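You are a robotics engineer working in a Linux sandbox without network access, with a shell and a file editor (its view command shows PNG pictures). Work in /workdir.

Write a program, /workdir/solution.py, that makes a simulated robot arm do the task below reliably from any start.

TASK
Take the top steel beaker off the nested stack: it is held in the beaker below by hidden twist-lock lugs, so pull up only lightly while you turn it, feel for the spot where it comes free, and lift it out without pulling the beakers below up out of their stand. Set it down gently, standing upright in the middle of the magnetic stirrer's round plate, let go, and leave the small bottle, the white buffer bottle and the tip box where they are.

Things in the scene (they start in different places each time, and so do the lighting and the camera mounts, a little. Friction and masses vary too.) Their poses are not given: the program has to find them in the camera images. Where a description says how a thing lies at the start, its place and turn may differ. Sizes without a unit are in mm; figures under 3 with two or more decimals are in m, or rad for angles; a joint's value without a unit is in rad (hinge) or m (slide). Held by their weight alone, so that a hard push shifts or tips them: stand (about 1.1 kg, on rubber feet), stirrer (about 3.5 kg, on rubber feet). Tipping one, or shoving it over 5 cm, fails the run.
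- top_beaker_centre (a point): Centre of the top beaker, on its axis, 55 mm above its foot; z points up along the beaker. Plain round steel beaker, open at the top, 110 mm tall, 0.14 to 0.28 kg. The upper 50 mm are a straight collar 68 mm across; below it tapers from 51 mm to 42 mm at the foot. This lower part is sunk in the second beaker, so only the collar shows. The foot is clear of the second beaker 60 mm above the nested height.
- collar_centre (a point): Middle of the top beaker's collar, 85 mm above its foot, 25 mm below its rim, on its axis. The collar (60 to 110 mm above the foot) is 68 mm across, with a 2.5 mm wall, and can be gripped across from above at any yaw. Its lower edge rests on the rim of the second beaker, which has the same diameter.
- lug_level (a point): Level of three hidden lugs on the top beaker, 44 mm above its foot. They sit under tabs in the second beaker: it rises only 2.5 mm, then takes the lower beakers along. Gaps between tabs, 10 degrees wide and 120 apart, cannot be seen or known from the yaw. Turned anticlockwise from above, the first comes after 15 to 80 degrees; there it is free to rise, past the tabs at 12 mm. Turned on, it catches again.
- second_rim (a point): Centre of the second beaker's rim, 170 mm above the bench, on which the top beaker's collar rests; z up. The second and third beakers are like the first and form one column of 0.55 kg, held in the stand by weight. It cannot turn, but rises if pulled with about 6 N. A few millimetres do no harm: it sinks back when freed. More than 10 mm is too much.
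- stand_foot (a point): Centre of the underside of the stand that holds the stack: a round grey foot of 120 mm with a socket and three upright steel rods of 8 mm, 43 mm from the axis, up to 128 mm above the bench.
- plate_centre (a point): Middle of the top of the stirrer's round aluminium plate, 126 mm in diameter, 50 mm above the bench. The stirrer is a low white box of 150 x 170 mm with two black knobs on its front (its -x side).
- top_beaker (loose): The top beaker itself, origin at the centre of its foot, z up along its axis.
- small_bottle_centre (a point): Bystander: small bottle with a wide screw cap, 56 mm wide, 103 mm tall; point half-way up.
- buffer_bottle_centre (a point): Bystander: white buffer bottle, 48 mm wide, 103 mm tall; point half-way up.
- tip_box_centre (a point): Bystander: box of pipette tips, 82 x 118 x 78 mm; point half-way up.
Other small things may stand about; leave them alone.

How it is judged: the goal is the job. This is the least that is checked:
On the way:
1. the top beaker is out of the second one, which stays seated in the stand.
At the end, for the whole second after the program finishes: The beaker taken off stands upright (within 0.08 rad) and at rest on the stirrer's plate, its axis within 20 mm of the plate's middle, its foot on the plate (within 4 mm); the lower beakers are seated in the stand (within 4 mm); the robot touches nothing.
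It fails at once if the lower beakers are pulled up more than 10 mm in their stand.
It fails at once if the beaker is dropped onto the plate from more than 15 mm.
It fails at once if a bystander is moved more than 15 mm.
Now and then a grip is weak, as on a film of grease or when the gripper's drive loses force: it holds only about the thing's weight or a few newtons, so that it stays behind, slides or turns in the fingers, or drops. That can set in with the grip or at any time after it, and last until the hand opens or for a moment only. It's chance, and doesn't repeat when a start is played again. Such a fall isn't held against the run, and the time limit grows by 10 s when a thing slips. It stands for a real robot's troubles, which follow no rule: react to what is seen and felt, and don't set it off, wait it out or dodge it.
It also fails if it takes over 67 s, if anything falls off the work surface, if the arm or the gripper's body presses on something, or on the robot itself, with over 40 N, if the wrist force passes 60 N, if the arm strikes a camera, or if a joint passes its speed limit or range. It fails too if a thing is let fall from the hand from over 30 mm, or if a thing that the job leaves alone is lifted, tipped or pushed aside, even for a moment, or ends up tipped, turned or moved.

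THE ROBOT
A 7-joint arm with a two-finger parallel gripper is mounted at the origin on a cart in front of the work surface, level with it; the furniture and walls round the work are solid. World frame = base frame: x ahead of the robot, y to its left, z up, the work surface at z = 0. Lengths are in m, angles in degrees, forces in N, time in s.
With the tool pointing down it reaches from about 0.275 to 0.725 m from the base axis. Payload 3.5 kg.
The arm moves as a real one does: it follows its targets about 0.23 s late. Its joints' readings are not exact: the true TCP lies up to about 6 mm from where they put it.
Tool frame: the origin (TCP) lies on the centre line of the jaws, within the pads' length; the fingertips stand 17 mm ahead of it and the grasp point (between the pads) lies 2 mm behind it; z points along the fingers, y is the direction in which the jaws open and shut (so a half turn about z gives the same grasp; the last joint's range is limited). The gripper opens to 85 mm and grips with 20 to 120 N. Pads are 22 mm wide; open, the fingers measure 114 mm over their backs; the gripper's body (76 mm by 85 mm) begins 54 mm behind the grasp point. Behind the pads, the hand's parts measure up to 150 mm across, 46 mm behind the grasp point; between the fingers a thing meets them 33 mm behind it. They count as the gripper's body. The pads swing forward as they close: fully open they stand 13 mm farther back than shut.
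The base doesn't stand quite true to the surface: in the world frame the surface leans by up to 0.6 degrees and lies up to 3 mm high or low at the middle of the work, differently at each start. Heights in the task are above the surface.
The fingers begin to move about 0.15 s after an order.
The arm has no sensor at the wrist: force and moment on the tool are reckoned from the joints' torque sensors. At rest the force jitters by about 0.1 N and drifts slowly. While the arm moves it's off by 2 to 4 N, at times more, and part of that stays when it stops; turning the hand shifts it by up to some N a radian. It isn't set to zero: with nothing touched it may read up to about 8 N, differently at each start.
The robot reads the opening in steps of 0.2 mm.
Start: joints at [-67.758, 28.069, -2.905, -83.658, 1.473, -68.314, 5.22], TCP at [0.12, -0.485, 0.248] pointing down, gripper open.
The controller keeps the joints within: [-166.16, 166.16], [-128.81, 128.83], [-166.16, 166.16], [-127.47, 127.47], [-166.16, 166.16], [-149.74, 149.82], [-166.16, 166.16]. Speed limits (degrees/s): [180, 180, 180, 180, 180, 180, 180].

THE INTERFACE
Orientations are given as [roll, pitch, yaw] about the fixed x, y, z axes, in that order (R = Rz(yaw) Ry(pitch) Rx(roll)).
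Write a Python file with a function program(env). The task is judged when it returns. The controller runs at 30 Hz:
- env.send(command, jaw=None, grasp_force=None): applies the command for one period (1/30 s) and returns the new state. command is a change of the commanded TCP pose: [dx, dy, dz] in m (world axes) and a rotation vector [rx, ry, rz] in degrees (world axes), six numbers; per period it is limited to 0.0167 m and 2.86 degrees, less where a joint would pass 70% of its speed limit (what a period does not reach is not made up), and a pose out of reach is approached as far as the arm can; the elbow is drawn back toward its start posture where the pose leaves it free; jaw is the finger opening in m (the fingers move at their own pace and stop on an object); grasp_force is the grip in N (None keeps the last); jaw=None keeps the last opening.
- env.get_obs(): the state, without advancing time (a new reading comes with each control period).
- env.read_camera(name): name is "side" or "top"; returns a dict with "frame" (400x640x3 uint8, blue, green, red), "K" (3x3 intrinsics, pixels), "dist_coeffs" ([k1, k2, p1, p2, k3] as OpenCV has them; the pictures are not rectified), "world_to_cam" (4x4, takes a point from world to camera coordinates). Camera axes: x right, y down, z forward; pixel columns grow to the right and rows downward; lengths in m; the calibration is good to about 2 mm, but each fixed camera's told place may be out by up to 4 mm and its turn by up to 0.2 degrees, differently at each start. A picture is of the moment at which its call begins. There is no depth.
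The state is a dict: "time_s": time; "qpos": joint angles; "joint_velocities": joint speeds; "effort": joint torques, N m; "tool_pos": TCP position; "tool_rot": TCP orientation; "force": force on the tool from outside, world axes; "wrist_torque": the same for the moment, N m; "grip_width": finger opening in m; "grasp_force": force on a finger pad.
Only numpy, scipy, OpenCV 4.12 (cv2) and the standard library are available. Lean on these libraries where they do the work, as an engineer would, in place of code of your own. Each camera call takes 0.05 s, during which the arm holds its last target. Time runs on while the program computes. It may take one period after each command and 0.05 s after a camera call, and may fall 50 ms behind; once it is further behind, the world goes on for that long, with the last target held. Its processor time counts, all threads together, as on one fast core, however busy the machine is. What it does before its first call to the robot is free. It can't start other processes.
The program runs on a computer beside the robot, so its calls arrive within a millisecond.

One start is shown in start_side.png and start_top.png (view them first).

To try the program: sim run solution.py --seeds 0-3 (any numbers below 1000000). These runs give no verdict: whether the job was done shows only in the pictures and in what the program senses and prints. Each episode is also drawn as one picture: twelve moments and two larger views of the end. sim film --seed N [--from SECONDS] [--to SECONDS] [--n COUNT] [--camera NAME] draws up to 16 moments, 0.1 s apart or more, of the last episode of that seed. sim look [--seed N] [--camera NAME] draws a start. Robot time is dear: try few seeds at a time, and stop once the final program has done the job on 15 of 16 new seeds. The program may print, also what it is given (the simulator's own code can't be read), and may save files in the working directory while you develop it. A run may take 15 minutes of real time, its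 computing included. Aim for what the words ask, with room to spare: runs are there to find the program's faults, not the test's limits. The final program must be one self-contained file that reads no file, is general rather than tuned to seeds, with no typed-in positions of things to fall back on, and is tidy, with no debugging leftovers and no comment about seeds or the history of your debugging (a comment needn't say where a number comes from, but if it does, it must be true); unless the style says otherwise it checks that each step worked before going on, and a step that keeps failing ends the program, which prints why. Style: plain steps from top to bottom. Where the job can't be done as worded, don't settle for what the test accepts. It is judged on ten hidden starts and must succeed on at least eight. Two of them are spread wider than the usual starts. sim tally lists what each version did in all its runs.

View /workdir/start_side.png

View /workdir/start_top.png

```bash
cd /workdir; ls -la; sim --help; nproc; python3 -V
```

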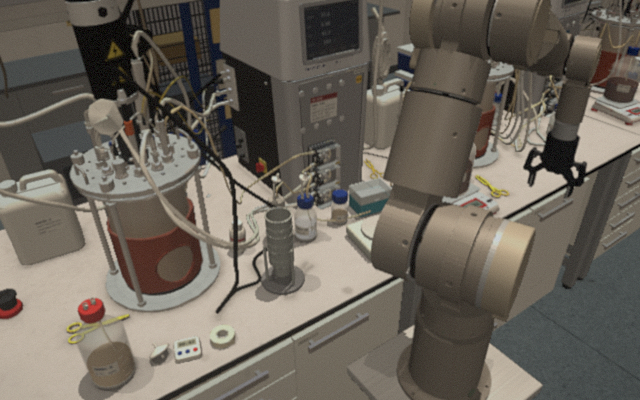

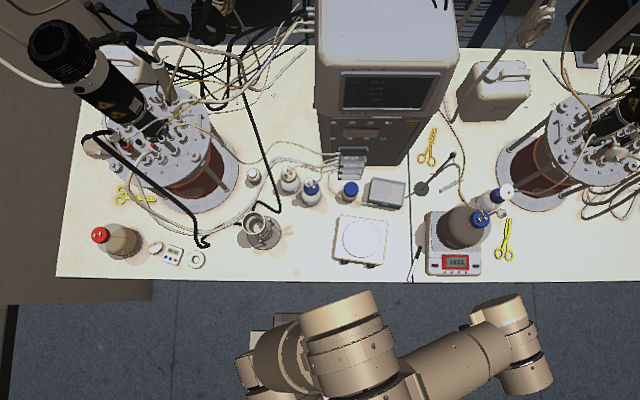

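```text
total 864
drwxr-xr-x  3 agent agent   4096 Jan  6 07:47 .
drwxr-xr-x 23 root  root    4096 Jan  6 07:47 ..
drwxr-xr-x  2 agent agent   4096 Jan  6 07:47 pics
-rw-r--r--  1 agent agent 454395 Jan  1  1970 start_side.png
-rw-r--r--  1 agent agent 416991 Jan  1  1970 start_top.png
usage: sim [-h] {run,look,film,tally} ...

positional arguments:
  {run,look,film,tally}

options:
  -h, --help            show this help message and exit
4
Python 3.13.15
```

```bash
cd /workdir; for c in run look film tally; do sim $c --help; done; ls pics
cat > cap.py <<'E'
import numpy as np, pickle, time
def program(env):
    o=env.get_obs(); print(o)
    d={n:[env.read_camera(n) for _ in range(3)] for n in('side','top')}
    for n in d:
        c=d[n][0]; print(c['K'],c['dist_coeffs'],c['world_to_cam'], np.linalg.inv(c['world_to_cam'])[:3,3])
    pickle.dump(d,open('cap_%d.pkl'%(time.time()*1000%1e9),'wb'))
E
sim run cap.py --seeds 0; ls . pics
```

```bash
cd /workdir; for s in 1 2 3 4 5 6; do sim look --seed $s; done; ls pics
```

```text
usage: sim run [-h] [--seeds SEEDS] [--film] program

positional arguments:
  program

options:
  -h, --help     show this help message and exit
  --seeds SEEDS
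  --film
usage: sim look [-h] [--seed SEED] [--camera CAMERA]

options:
  -h, --help       show this help message and exit
  --seed SEED
  --camera CAMERA
usage: sim film [-h] [--seed SEED] [--from START] [--to STOP] [--n N]
                [--camera CAMERA]

options:
  -h, --help       show this help message and exit
  --seed SEED
  --from START
  --to STOP
  --n N
  --camera CAMERA
usage: sim tally [-h] [program]

positional arguments:
  program

options:
  -h, --help  show this help message and exit
seed 0: ran (1.6 s)
  peaks (forces smoothed over 0.04 s; joint_speed as a share of its limit): {'wrist_N': 0.06, 'joint_speed': 0.0}
  printed:
    {'time_s': 0.0, 'qpos': array([-67.75459853,  28.07182514,  -2.80451377, -84.03086786,
             1.53047431, -68.31276092,   5.21980402]), 'joint_velocities': array([-0.0662858 , -0.08321476, -0.05695148, -0.0172668 ,  0.09914502,
            0.26445439,  0.0382191 ]), 'effort': array([ -2.1352223 , -77.9628752 ,  -9.46074181,  25.99802215,
            -3.40191323,   0.9397878 ,   0.17498144]), 'tool_pos': array([ 0.12037264, -0.48227002,  0.2460457 ]), 'tool_rot': array([-179.93605469,    0.38825386,  -76.02358668]), 'force': array([ 2.70115818,  3.57518819, -5.8853262 ]), 'wrist_torque': array([ 0.60143365, -0.18383431,  0.16222843]), 'grasp_force': 0.0, 'grip_width': 0.085324}
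    [[493.03400534   0.         318.48071998]
     [  0.         493.03400534 205.00337409]
     [  0.           0.           1.        ]] [-0.0543475  0.         0.         0.         0.       ] [[-0.59864992 -0.80077516 -0.01942751  0.25815613]
     [-0.4204869   0.33480928 -0.84326361  0.37733583]
     [ 0.68176906 -0.49665068 -0.53714901  1.10299851]
     [ 0.          0.          0.          1.        ]] [-0.43878034  0.62819444  0.91568346]
    [[410.85730712   0.         326.09574972]
     [  0.         410.85730712 196.8611344 ]
     [  0.           0.           1.        ]] [-0.07256058  0.          0.          0.          0.        ] [[-0.00284779 -0.99998654 -0.00433662 -0.06039822]
     [-0.9779275   0.00369095 -0.2089119   0.58538955]
     [ 0.2089251   0.00364596 -0.97792485  1.3496437 ]
     [ 0.          0.          0.          1.        ]] [ 0.2903221  -0.06747881  1.44188304]
1 run
.:
cap.py
cap_221724954.pkl
pics
start_side.png
start_top.png

pics:
```

```text
picture: /workdir/pics/look_1.png
picture: /workdir/pics/look_2.png
picture: /workdir/pics/look_3.png
picture: /workdir/pics/look_4.png
picture: /workdir/pics/look_5.png
picture: /workdir/pics/look_6.png
look_1.png
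look_2.png
look_3.png
look_4.png
look_5.png
look_6.png
```

View /workdir/pics/look_1.png

```bash
cd /workdir; python3 -c "
import cv2
print(cv2.imread('pics/look_1.png').shape)"; sim tally
```

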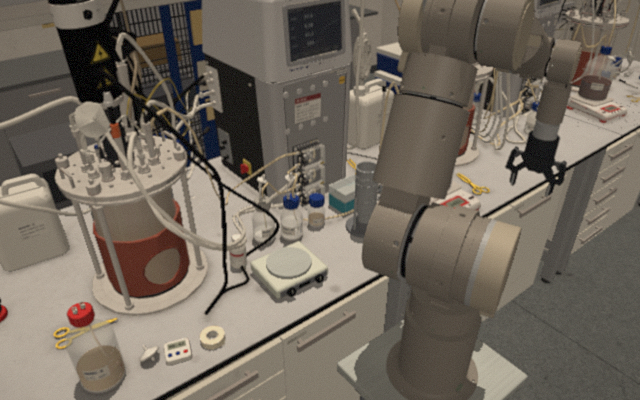

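```text
(400, 640, 3)
version 1, cap.py: 1 runs, on seeds 0; peak wrist force 0 N, highest fall 0 mm, largest shift of a thing to be left alone 0 mm
The program as it stands hasn't run.
```

```bash
cd /workdir; mkdir -p L; for s in 1 2 3 4 5 6 7 8 9 10 11 12; do for c in side top; do sim look --seed $s --camera $c >/tmp/o; f=$(cut -d' ' -f2 /tmp/o); cp $f L/${c}_$s.png; done; done
python3 -c "
import cv2,numpy as np
for c,(x0,x1,y0,y1) in dict(side=(180,500,130,330),top=(180,500,120,320)).items():
    I=[cv2.resize(cv2.imread(f'L/{c}_{s}.png')[y0:y1,x0:x1],None,fx=1.8,fy=1.8,interpolation=cv2.INTER_CUBIC) for s in range(1,13)]
    cv2.imwrite(f'm_{c}.png',np.vstack([np.hstack(I[i:i+3]) for i in range(0,12,3)]))
"
```

View /workdir/m_side.png

View /workdir/m_top.png

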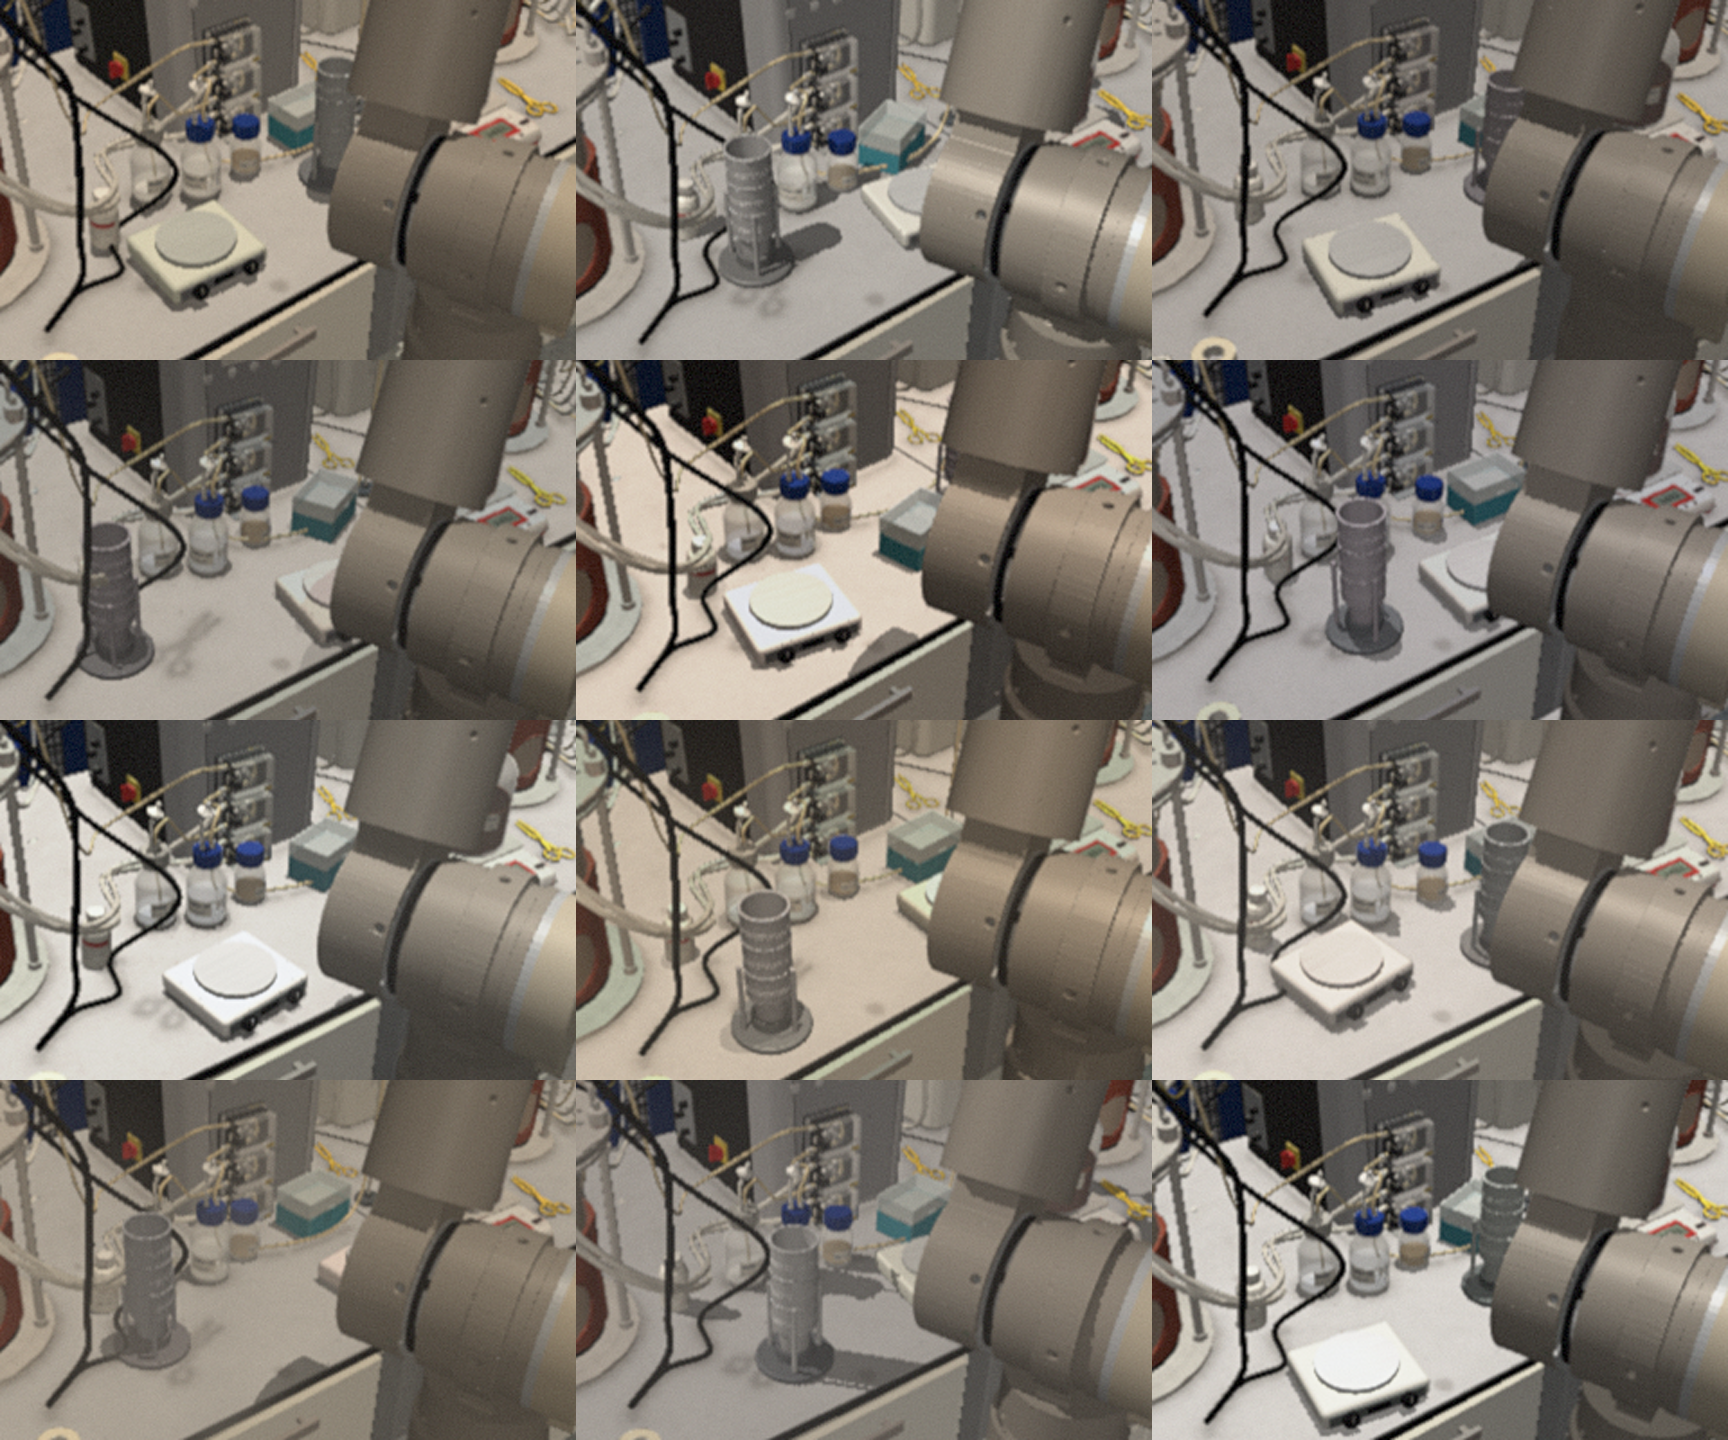

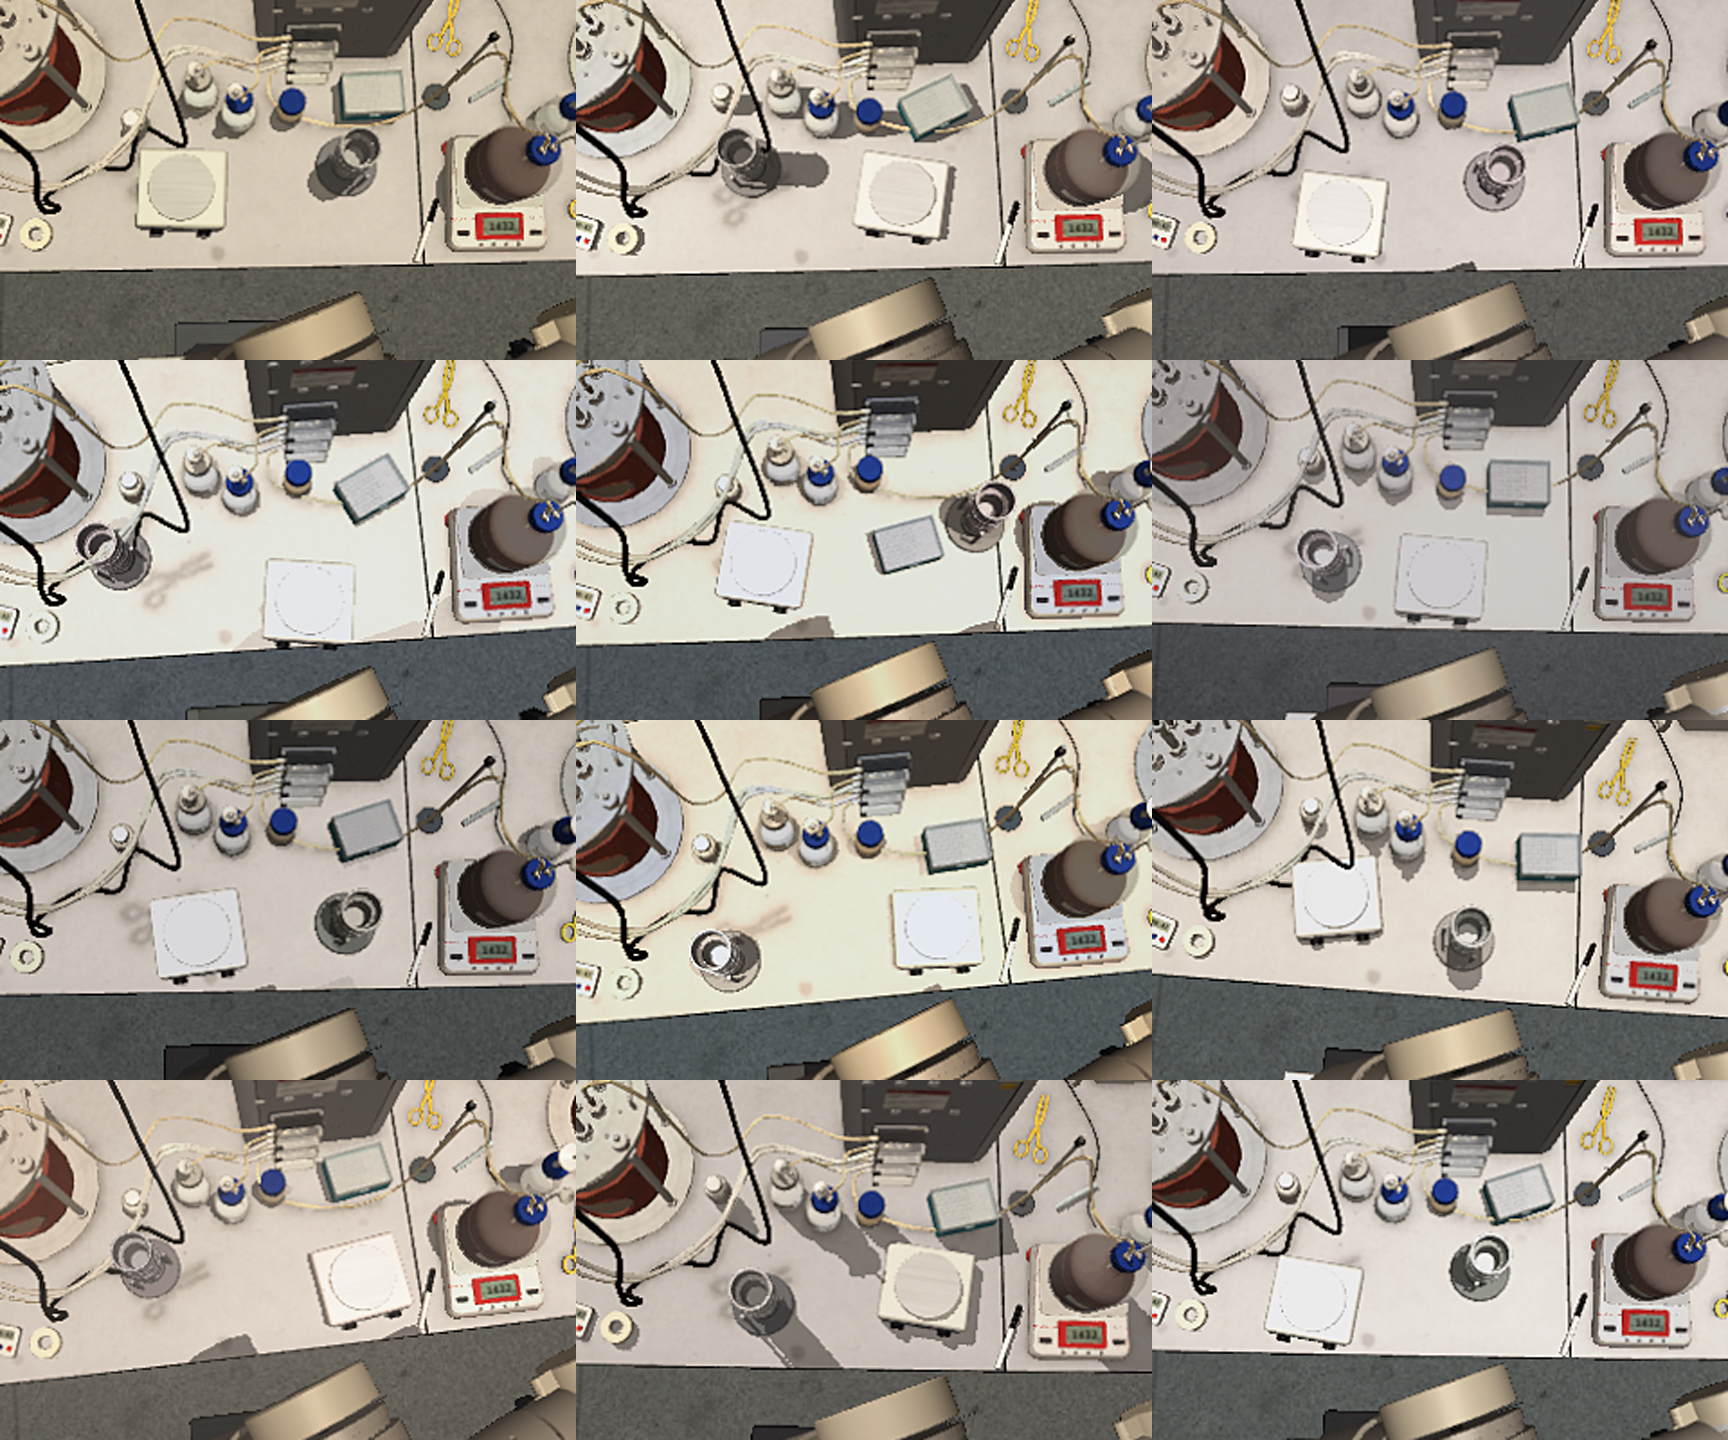

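```bash
cd /workdir; rm cap_*.pkl; mkdir -p D; cat > cap.py <<'E'
import numpy as np, pickle, os
def program(env):
    d={'top':[env.read_camera('top') for _ in range(4)],'side':[env.read_camera('side') for _ in range(2)]}
    k=int(abs(d['top'][0]['world_to_cam'][0,3])*1e9)%100000
    print(k)
    pickle.dump(d,open('D/%05d.pkl'%k,'wb'))
E
sim run cap.py --seeds 0-13 | grep -v peaks | tr -d '\n'; ls D pics
```

```text
seed 0: ran (1.6 s)  printed:    98224seed 1: ran (1.6 s)  printed:    49512seed 2: ran (1.6 s)  printed:    93887seed 3: ran (1.6 s)  printed:    67934seed 4: ran (1.6 s)  printed:    64932seed 5: ran (1.6 s)  printed:    21083seed 6: ran (1.6 s)  printed:    38068seed 7: ran (1.6 s)  printed:    82941seed 8: ran (1.6 s)  printed:    82652seed 9: ran (1.6 s)  printed:    61564seed 10: ran (1.6 s)  printed:    72287seed 11: ran (1.6 s)  printed:    17748seed 12: ran (1.6 s)  printed:    26406seed 13: ran (1.6 s)  printed:    3635814 runD:
17748.pkl
21083.pkl
26406.pkl
36358.pkl
38068.pkl
49512.pkl
61564.pkl
64932.pkl
67934.pkl
72287.pkl
82652.pkl
82941.pkl
93887.pkl
98224.pkl

pics:
look_1.png
look_10.png
look_11.png
look_12.png
look_13.png
look_14.png
look_15.png
look_16.png
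look_17.png
look_18.png
look_19.png
look_2.png
look_20.png
look_21.png
look_22.png
look_23.png
look_24.png
look_25.png
look_26.png
look_27.png
look_28.png
look_29.png
look_3.png
look_30.png
look_4.png
look_5.png
look_6.png
look_7.png
look_8.png
look_9.png
```

```bash
cd /workdir; i=0; for k in 98224 49512 93887 67934 64932 21083 38068 82941 82652 61564 72287 17748 26406 36358; do mv D/$k.pkl D/s$i.pkl; i=$((i+1)); done
cat > v0.py <<'E'
import numpy as np,cv2,pickle
def project(cam,P):
    P=np.asarray(P,float);T=cam['world_to_cam'];c=P@T[:3,:3].T+T[:3,3]
    n=c[...,:2]/c[...,2:];r=(n**2).sum(-1,keepdims=True);n=n*(1+cam['dist_coeffs'][0]*r)
    K=cam['K'];return n*[K[0,0],K[1,1]]+K[:2,2]
def rect(cam,img,z,res=.001):
    X,Y=np.meshgrid(np.arange(.8,.2,-res),np.arange(.5,-.5,-res),indexing='ij')
    uv=project(cam,np.stack([X,Y,0*X+z],-1)).astype('f4')
    return cv2.remap(img,uv[...,0],uv[...,1],cv2.INTER_CUBIC)
if __name__=='__main__':
  I=[]
  for s in (0,4,5,8,10,13):
    d=pickle.load(open(f'D/s{s}.pkl','rb'));c=d['top'][0]
    im=np.mean([x['frame'] for x in d['top']],0).astype('f4')
    print(np.std(d['top'][0]['frame'].astype(float)-d['top'][1]['frame']),np.linalg.inv(c['world_to_cam'])[:3,3])
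    I.append(rect(c,im,.05).clip(0,255).astype('u1'))
  cv2.imwrite('m.png',np.vstack([np.hstack(I[i:i+2]) for i in (0,2,4)]))
E
python3 v0.py
```

View /workdir/m.png

```text
1.0940280954463788 [ 0.2903221  -0.06747881  1.44188304]
1.2349397702334837 [ 0.30253496 -0.06986957  1.43816657]
1.140857765811826 [ 0.26816617 -0.08442382  1.46226162]
1.095676312506166 [ 0.27186663 -0.0632387   1.45372861]
1.0543504754601676 [ 0.29033235 -0.07995235  1.46954247]
1.1076909024218624 [ 0.30005726 -0.0905325   1.44279097]
```

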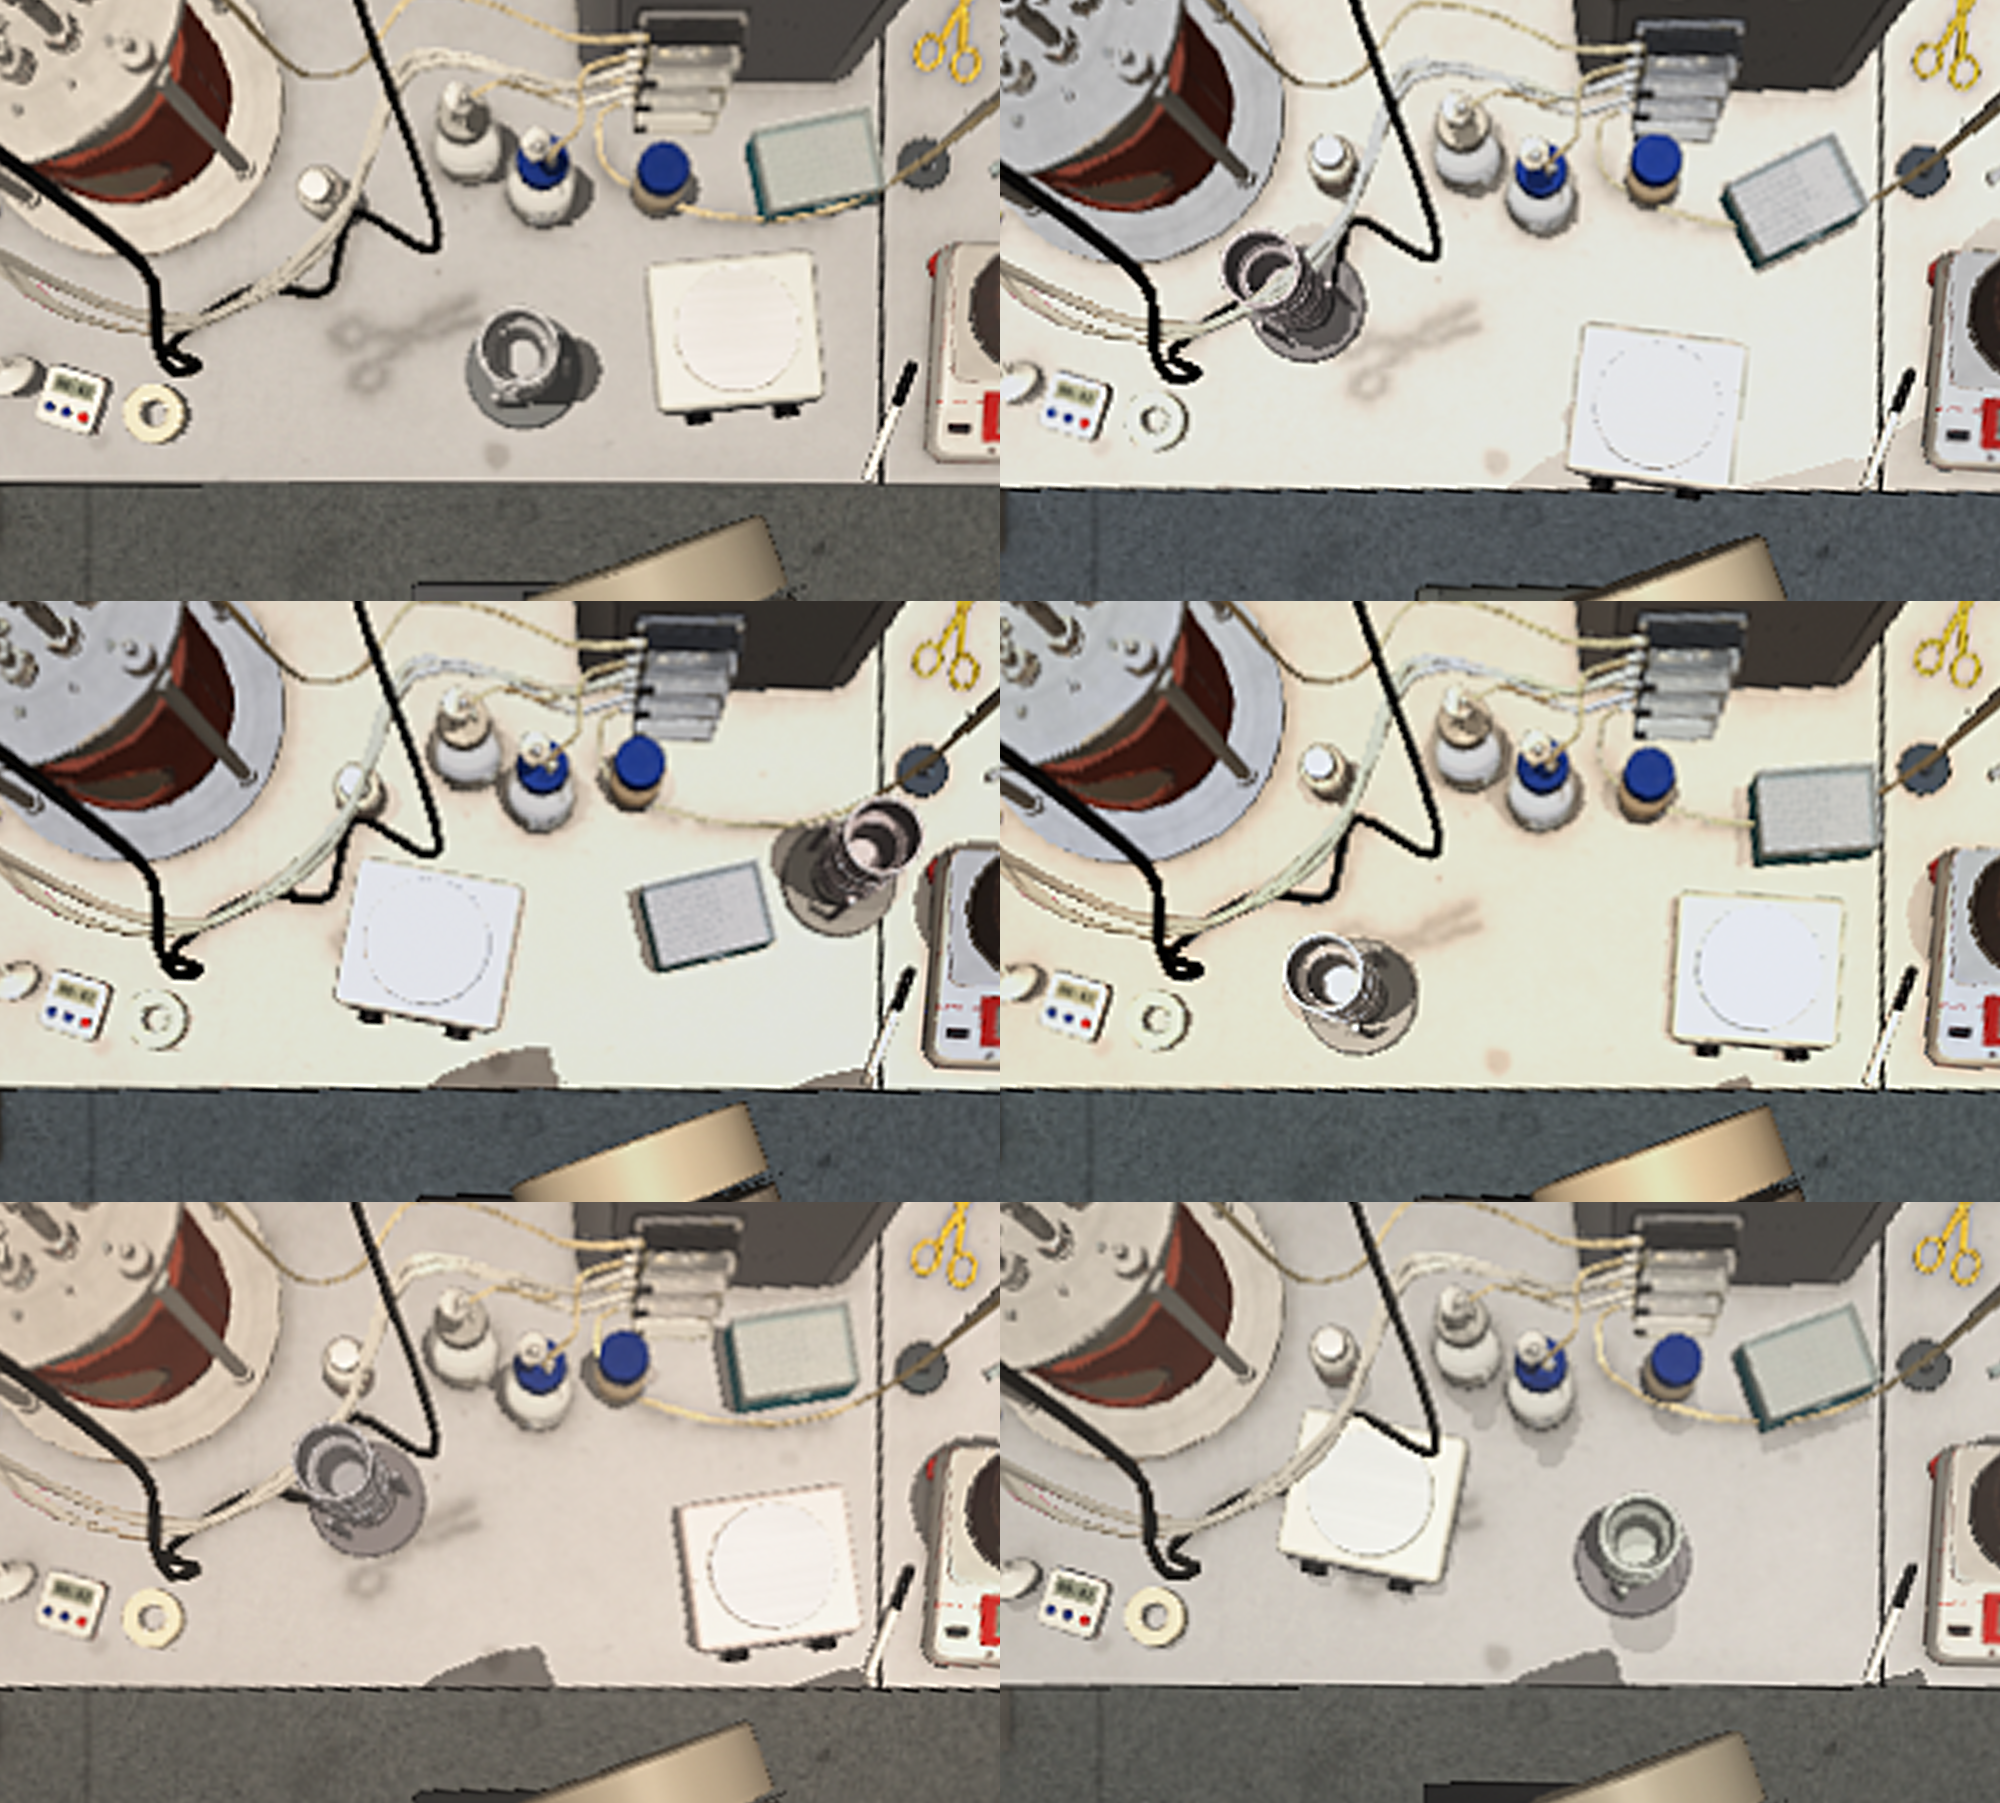

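```bash
cd /workdir; cat > vis.py <<'E'
import numpy as np,cv2,pickle,time
RIM_Z=.22;PLATE_Z=.05
def project(cam, points):
    pose = cam["world_to_cam"]
    p = np.asarray(points, float) @ pose[:3, :3].T + pose[:3, 3]
    n = p[..., :2] / p[..., 2:]
    k1, k2, _, _, k3 = cam["dist_coeffs"]
    r2 = (n ** 2).sum(-1, keepdims=True)
    n = n * (1 + r2 * (k1 + r2 * (k2 + r2 * k3)))
    return n * np.diag(cam["K"])[:2] + cam["K"][:2, 2]

class Plan:
    """The picture resampled on a level plane around a grid of candidate centres."""
    def __init__(self, cam, z, xs, ys, margin=0.075):
        self.step = xs[1]-xs[0]
        self.pad = int(margin/self.step)+1
        self.shape=(len(xs),len(ys))
        x,y=np.meshgrid(xs[0]+self.step*np.arange(-self.pad,len(xs)+self.pad), ys[0]+self.step*np.arange(-self.pad,len(ys)+self.pad),indexing='ij')
        uv=project(cam,np.stack([x,y,np.full_like(x,z)],-1)).astype(np.float32)
        self.image=cv2.remap(cam['grey'],uv,None,cv2.INTER_CUBIC,borderMode=cv2.BORDER_REPLICATE)
    def at(self,r,a):
        n,m=self.shape
        c=(self.pad+(m-1)/2+r*np.sin(a)/self.step,self.pad+(n-1)/2+r*np.cos(a)/self.step)
        return cv2.getRectSubPix(self.image,(m,n),c)
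ANG=np.linspace(0,2*np.pi,48,endpoint=False)
def line(plan,r,sign,scale,w=.004):
    t=0
    for a in ANG:
        m=plan.at(r,a)
        t=t+np.tanh(np.minimum(sign*(m-plan.at(r-w,a)),sign*(m-plan.at(r+w,a))).clip(0)/scale)
    return t/len(ANG)
def ridge(plan,r,sign,scale,w=.004):
    t=0
    for a in ANG:
        t=t+np.tanh(sign*(plan.at(r,a)-.5*(plan.at(r-w,a)+plan.at(r+w,a)))/scale)
    return t/len(ANG)
def edge(plan,r,scale,w=.003):
    t=0
    for a in ANG:
        t=t+np.tanh((plan.at(r+w,a)-plan.at(r-w,a))/scale)
    return t/len(ANG)
def plate_score(cam,xs,ys):
    return ridge(Plan(cam,PLATE_Z,xs,ys),.063,-1,.03)
def rim_score(cam,xs,ys):
    return ridge(Plan(cam,RIM_Z,xs,ys),.0328,1,.25,.0035)
def foot_score(cam,xs,ys):
    return edge(Plan(cam,.008,xs,ys),.06,.25)
def load(s):
    d=pickle.load(open(f'D/s{s}.pkl','rb'));c=d['top'][0]
    c['col']=np.mean([x['frame'] for x in d['top']],0)
    c['grey']=np.log(c['col'].mean(2)+10).astype('f4');return c
def peaks(S,xs,ys):
    S=S.copy();o=[]
    for k in range(2):
        i,j=np.unravel_index(S.argmax(),S.shape);o.append((xs[i],ys[j],S[i,j]));S[max(i-12,0):i+12,max(j-12,0):j+12]=-9
    return np.round(o,3).tolist()
if __name__=='__main__':
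    xs=np.arange(.25,.75,.002);ys=np.arange(-.5,.5,.002)
    for s in range(14):
        c=load(s);t=time.time()
        P,R,F=[f(c,xs,ys) for f in(plate_score,rim_score,foot_score)]
        print(s,round(time.time()-t,2),'P',peaks(P,xs,ys),'R',peaks(R,xs,ys),'F',peaks(F,xs,ys),'S',peaks(R+F,xs,ys))
E
python3 vis.py
```

```text
0 0.1 P [[0.472, -0.238, 0.563], [0.726, 0.408, 0.397]] R [[0.434, -0.024, 0.828], [0.414, -0.066, 0.385]] F [[0.434, -0.022, 0.91], [0.64, -0.042, 0.411]] S [[0.434, -0.024, 1.705], [0.64, 0.03, 0.579]]
1 0.1 P [[0.464, 0.076, 0.505], [0.652, -0.292, 0.404]] R [[0.508, -0.244, 0.798], [0.434, 0.274, 0.411]] F [[0.506, -0.242, 0.849], [0.628, -0.106, 0.421]] S [[0.508, -0.244, 1.496], [0.636, -0.104, 0.531]]
2 0.09 P [[0.46, -0.194, 0.735], [0.254, -0.194, 0.479]] R [[0.526, 0.104, 0.85], [0.482, -0.026, 0.488]] F [[0.524, 0.104, 0.694], [0.662, 0.38, 0.38]] S [[0.526, 0.104, 1.511], [0.63, 0.402, 0.505]]
3 0.08 P [[0.426, 0.074, 0.748], [0.26, -0.242, 0.375]] R [[0.488, -0.226, 0.811], [0.574, 0.082, 0.378]] F [[0.488, -0.226, 0.773], [0.632, -0.116, 0.391]] S [[0.488, -0.226, 1.583], [0.62, 0.398, 0.516]]
4 0.09 P [[0.394, -0.156, 0.661], [0.482, 0.406, 0.402]] R [[0.504, 0.202, 0.852], [0.464, 0.152, 0.43]] F [[0.502, 0.202, 0.652], [0.524, 0.228, 0.477]] S [[0.504, 0.202, 1.371], [0.534, 0.152, 0.542]]
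5 0.08 P [[0.46, 0.074, 0.732], [0.494, -0.48, 0.416]] R [[0.53, -0.348, 0.943], [0.494, -0.314, 0.364]] F [[0.53, -0.346, 0.767], [0.51, -0.482, 0.553]] S [[0.53, -0.348, 1.66], [0.51, -0.482, 0.588]]
6 0.09 P [[0.418, -0.134, 0.727], [0.436, 0.086, 0.416]] R [[0.444, 0.084, 0.75], [0.436, 0.27, 0.336]] F [[0.442, 0.082, 0.622], [0.736, -0.192, 0.369]] S [[0.444, 0.084, 1.188], [0.628, 0.408, 0.449]]
7 0.08 P [[0.426, 0.028, 0.87], [0.4, -0.464, 0.373]] R [[0.442, -0.258, 0.902], [0.472, 0.334, 0.397]] F [[0.442, -0.254, 0.789], [0.466, -0.268, 0.451]] S [[0.442, -0.258, 1.585], [0.624, 0.404, 0.539]]
8 0.09 P [[0.434, -0.26, 0.605], [0.742, 0.056, 0.393]] R [[0.41, 0.148, 0.898], [0.572, 0.086, 0.361]] F [[0.408, 0.146, 0.765], [0.44, 0.144, 0.376]] S [[0.41, 0.148, 1.489], [0.438, 0.14, 0.529]]
9 0.08 P [[0.496, 0.09, 0.72], [0.716, 0.398, 0.356]] R [[0.434, -0.164, 0.839], [0.58, 0.088, 0.417]] F [[0.434, -0.164, 0.679], [0.6, -0.018, 0.407]] S [[0.434, -0.164, 1.519], [0.598, -0.018, 0.544]]
10 0.09 P [[0.436, -0.272, 0.742], [0.5, -0.476, 0.428]] R [[0.512, 0.138, 0.646], [0.6, -0.38, 0.333]] F [[0.508, 0.14, 0.679], [0.538, 0.154, 0.504]] S [[0.51, 0.14, 1.092], [0.538, 0.154, 0.506]]
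11 0.1 P [[0.462, -0.24, 0.828], [0.306, 0.052, 0.402]] R [[0.428, 0.074, 0.901], [0.492, 0.16, 0.382]] F [[0.426, 0.072, 0.729], [0.65, 0.376, 0.379]] S [[0.428, 0.074, 1.528], [0.746, -0.198, 0.53]]
12 0.1 P [[0.418, 0.112, 0.612], [0.648, -0.156, 0.385]] R [[0.48, -0.21, 0.849], [0.472, 0.338, 0.388]] F [[0.48, -0.208, 0.794], [0.736, -0.192, 0.391]] S [[0.48, -0.21, 1.629], [0.636, -0.108, 0.504]]
13 0.08 P [[0.508, 0.13, 0.641], [0.632, -0.31, 0.382]] R [[0.448, -0.134, 0.842], [0.594, -0.16, 0.428]] F [[0.448, -0.134, 0.88], [0.63, -0.202, 0.435]] S [[0.448, -0.134, 1.722], [0.594, -0.16, 0.464]]
```

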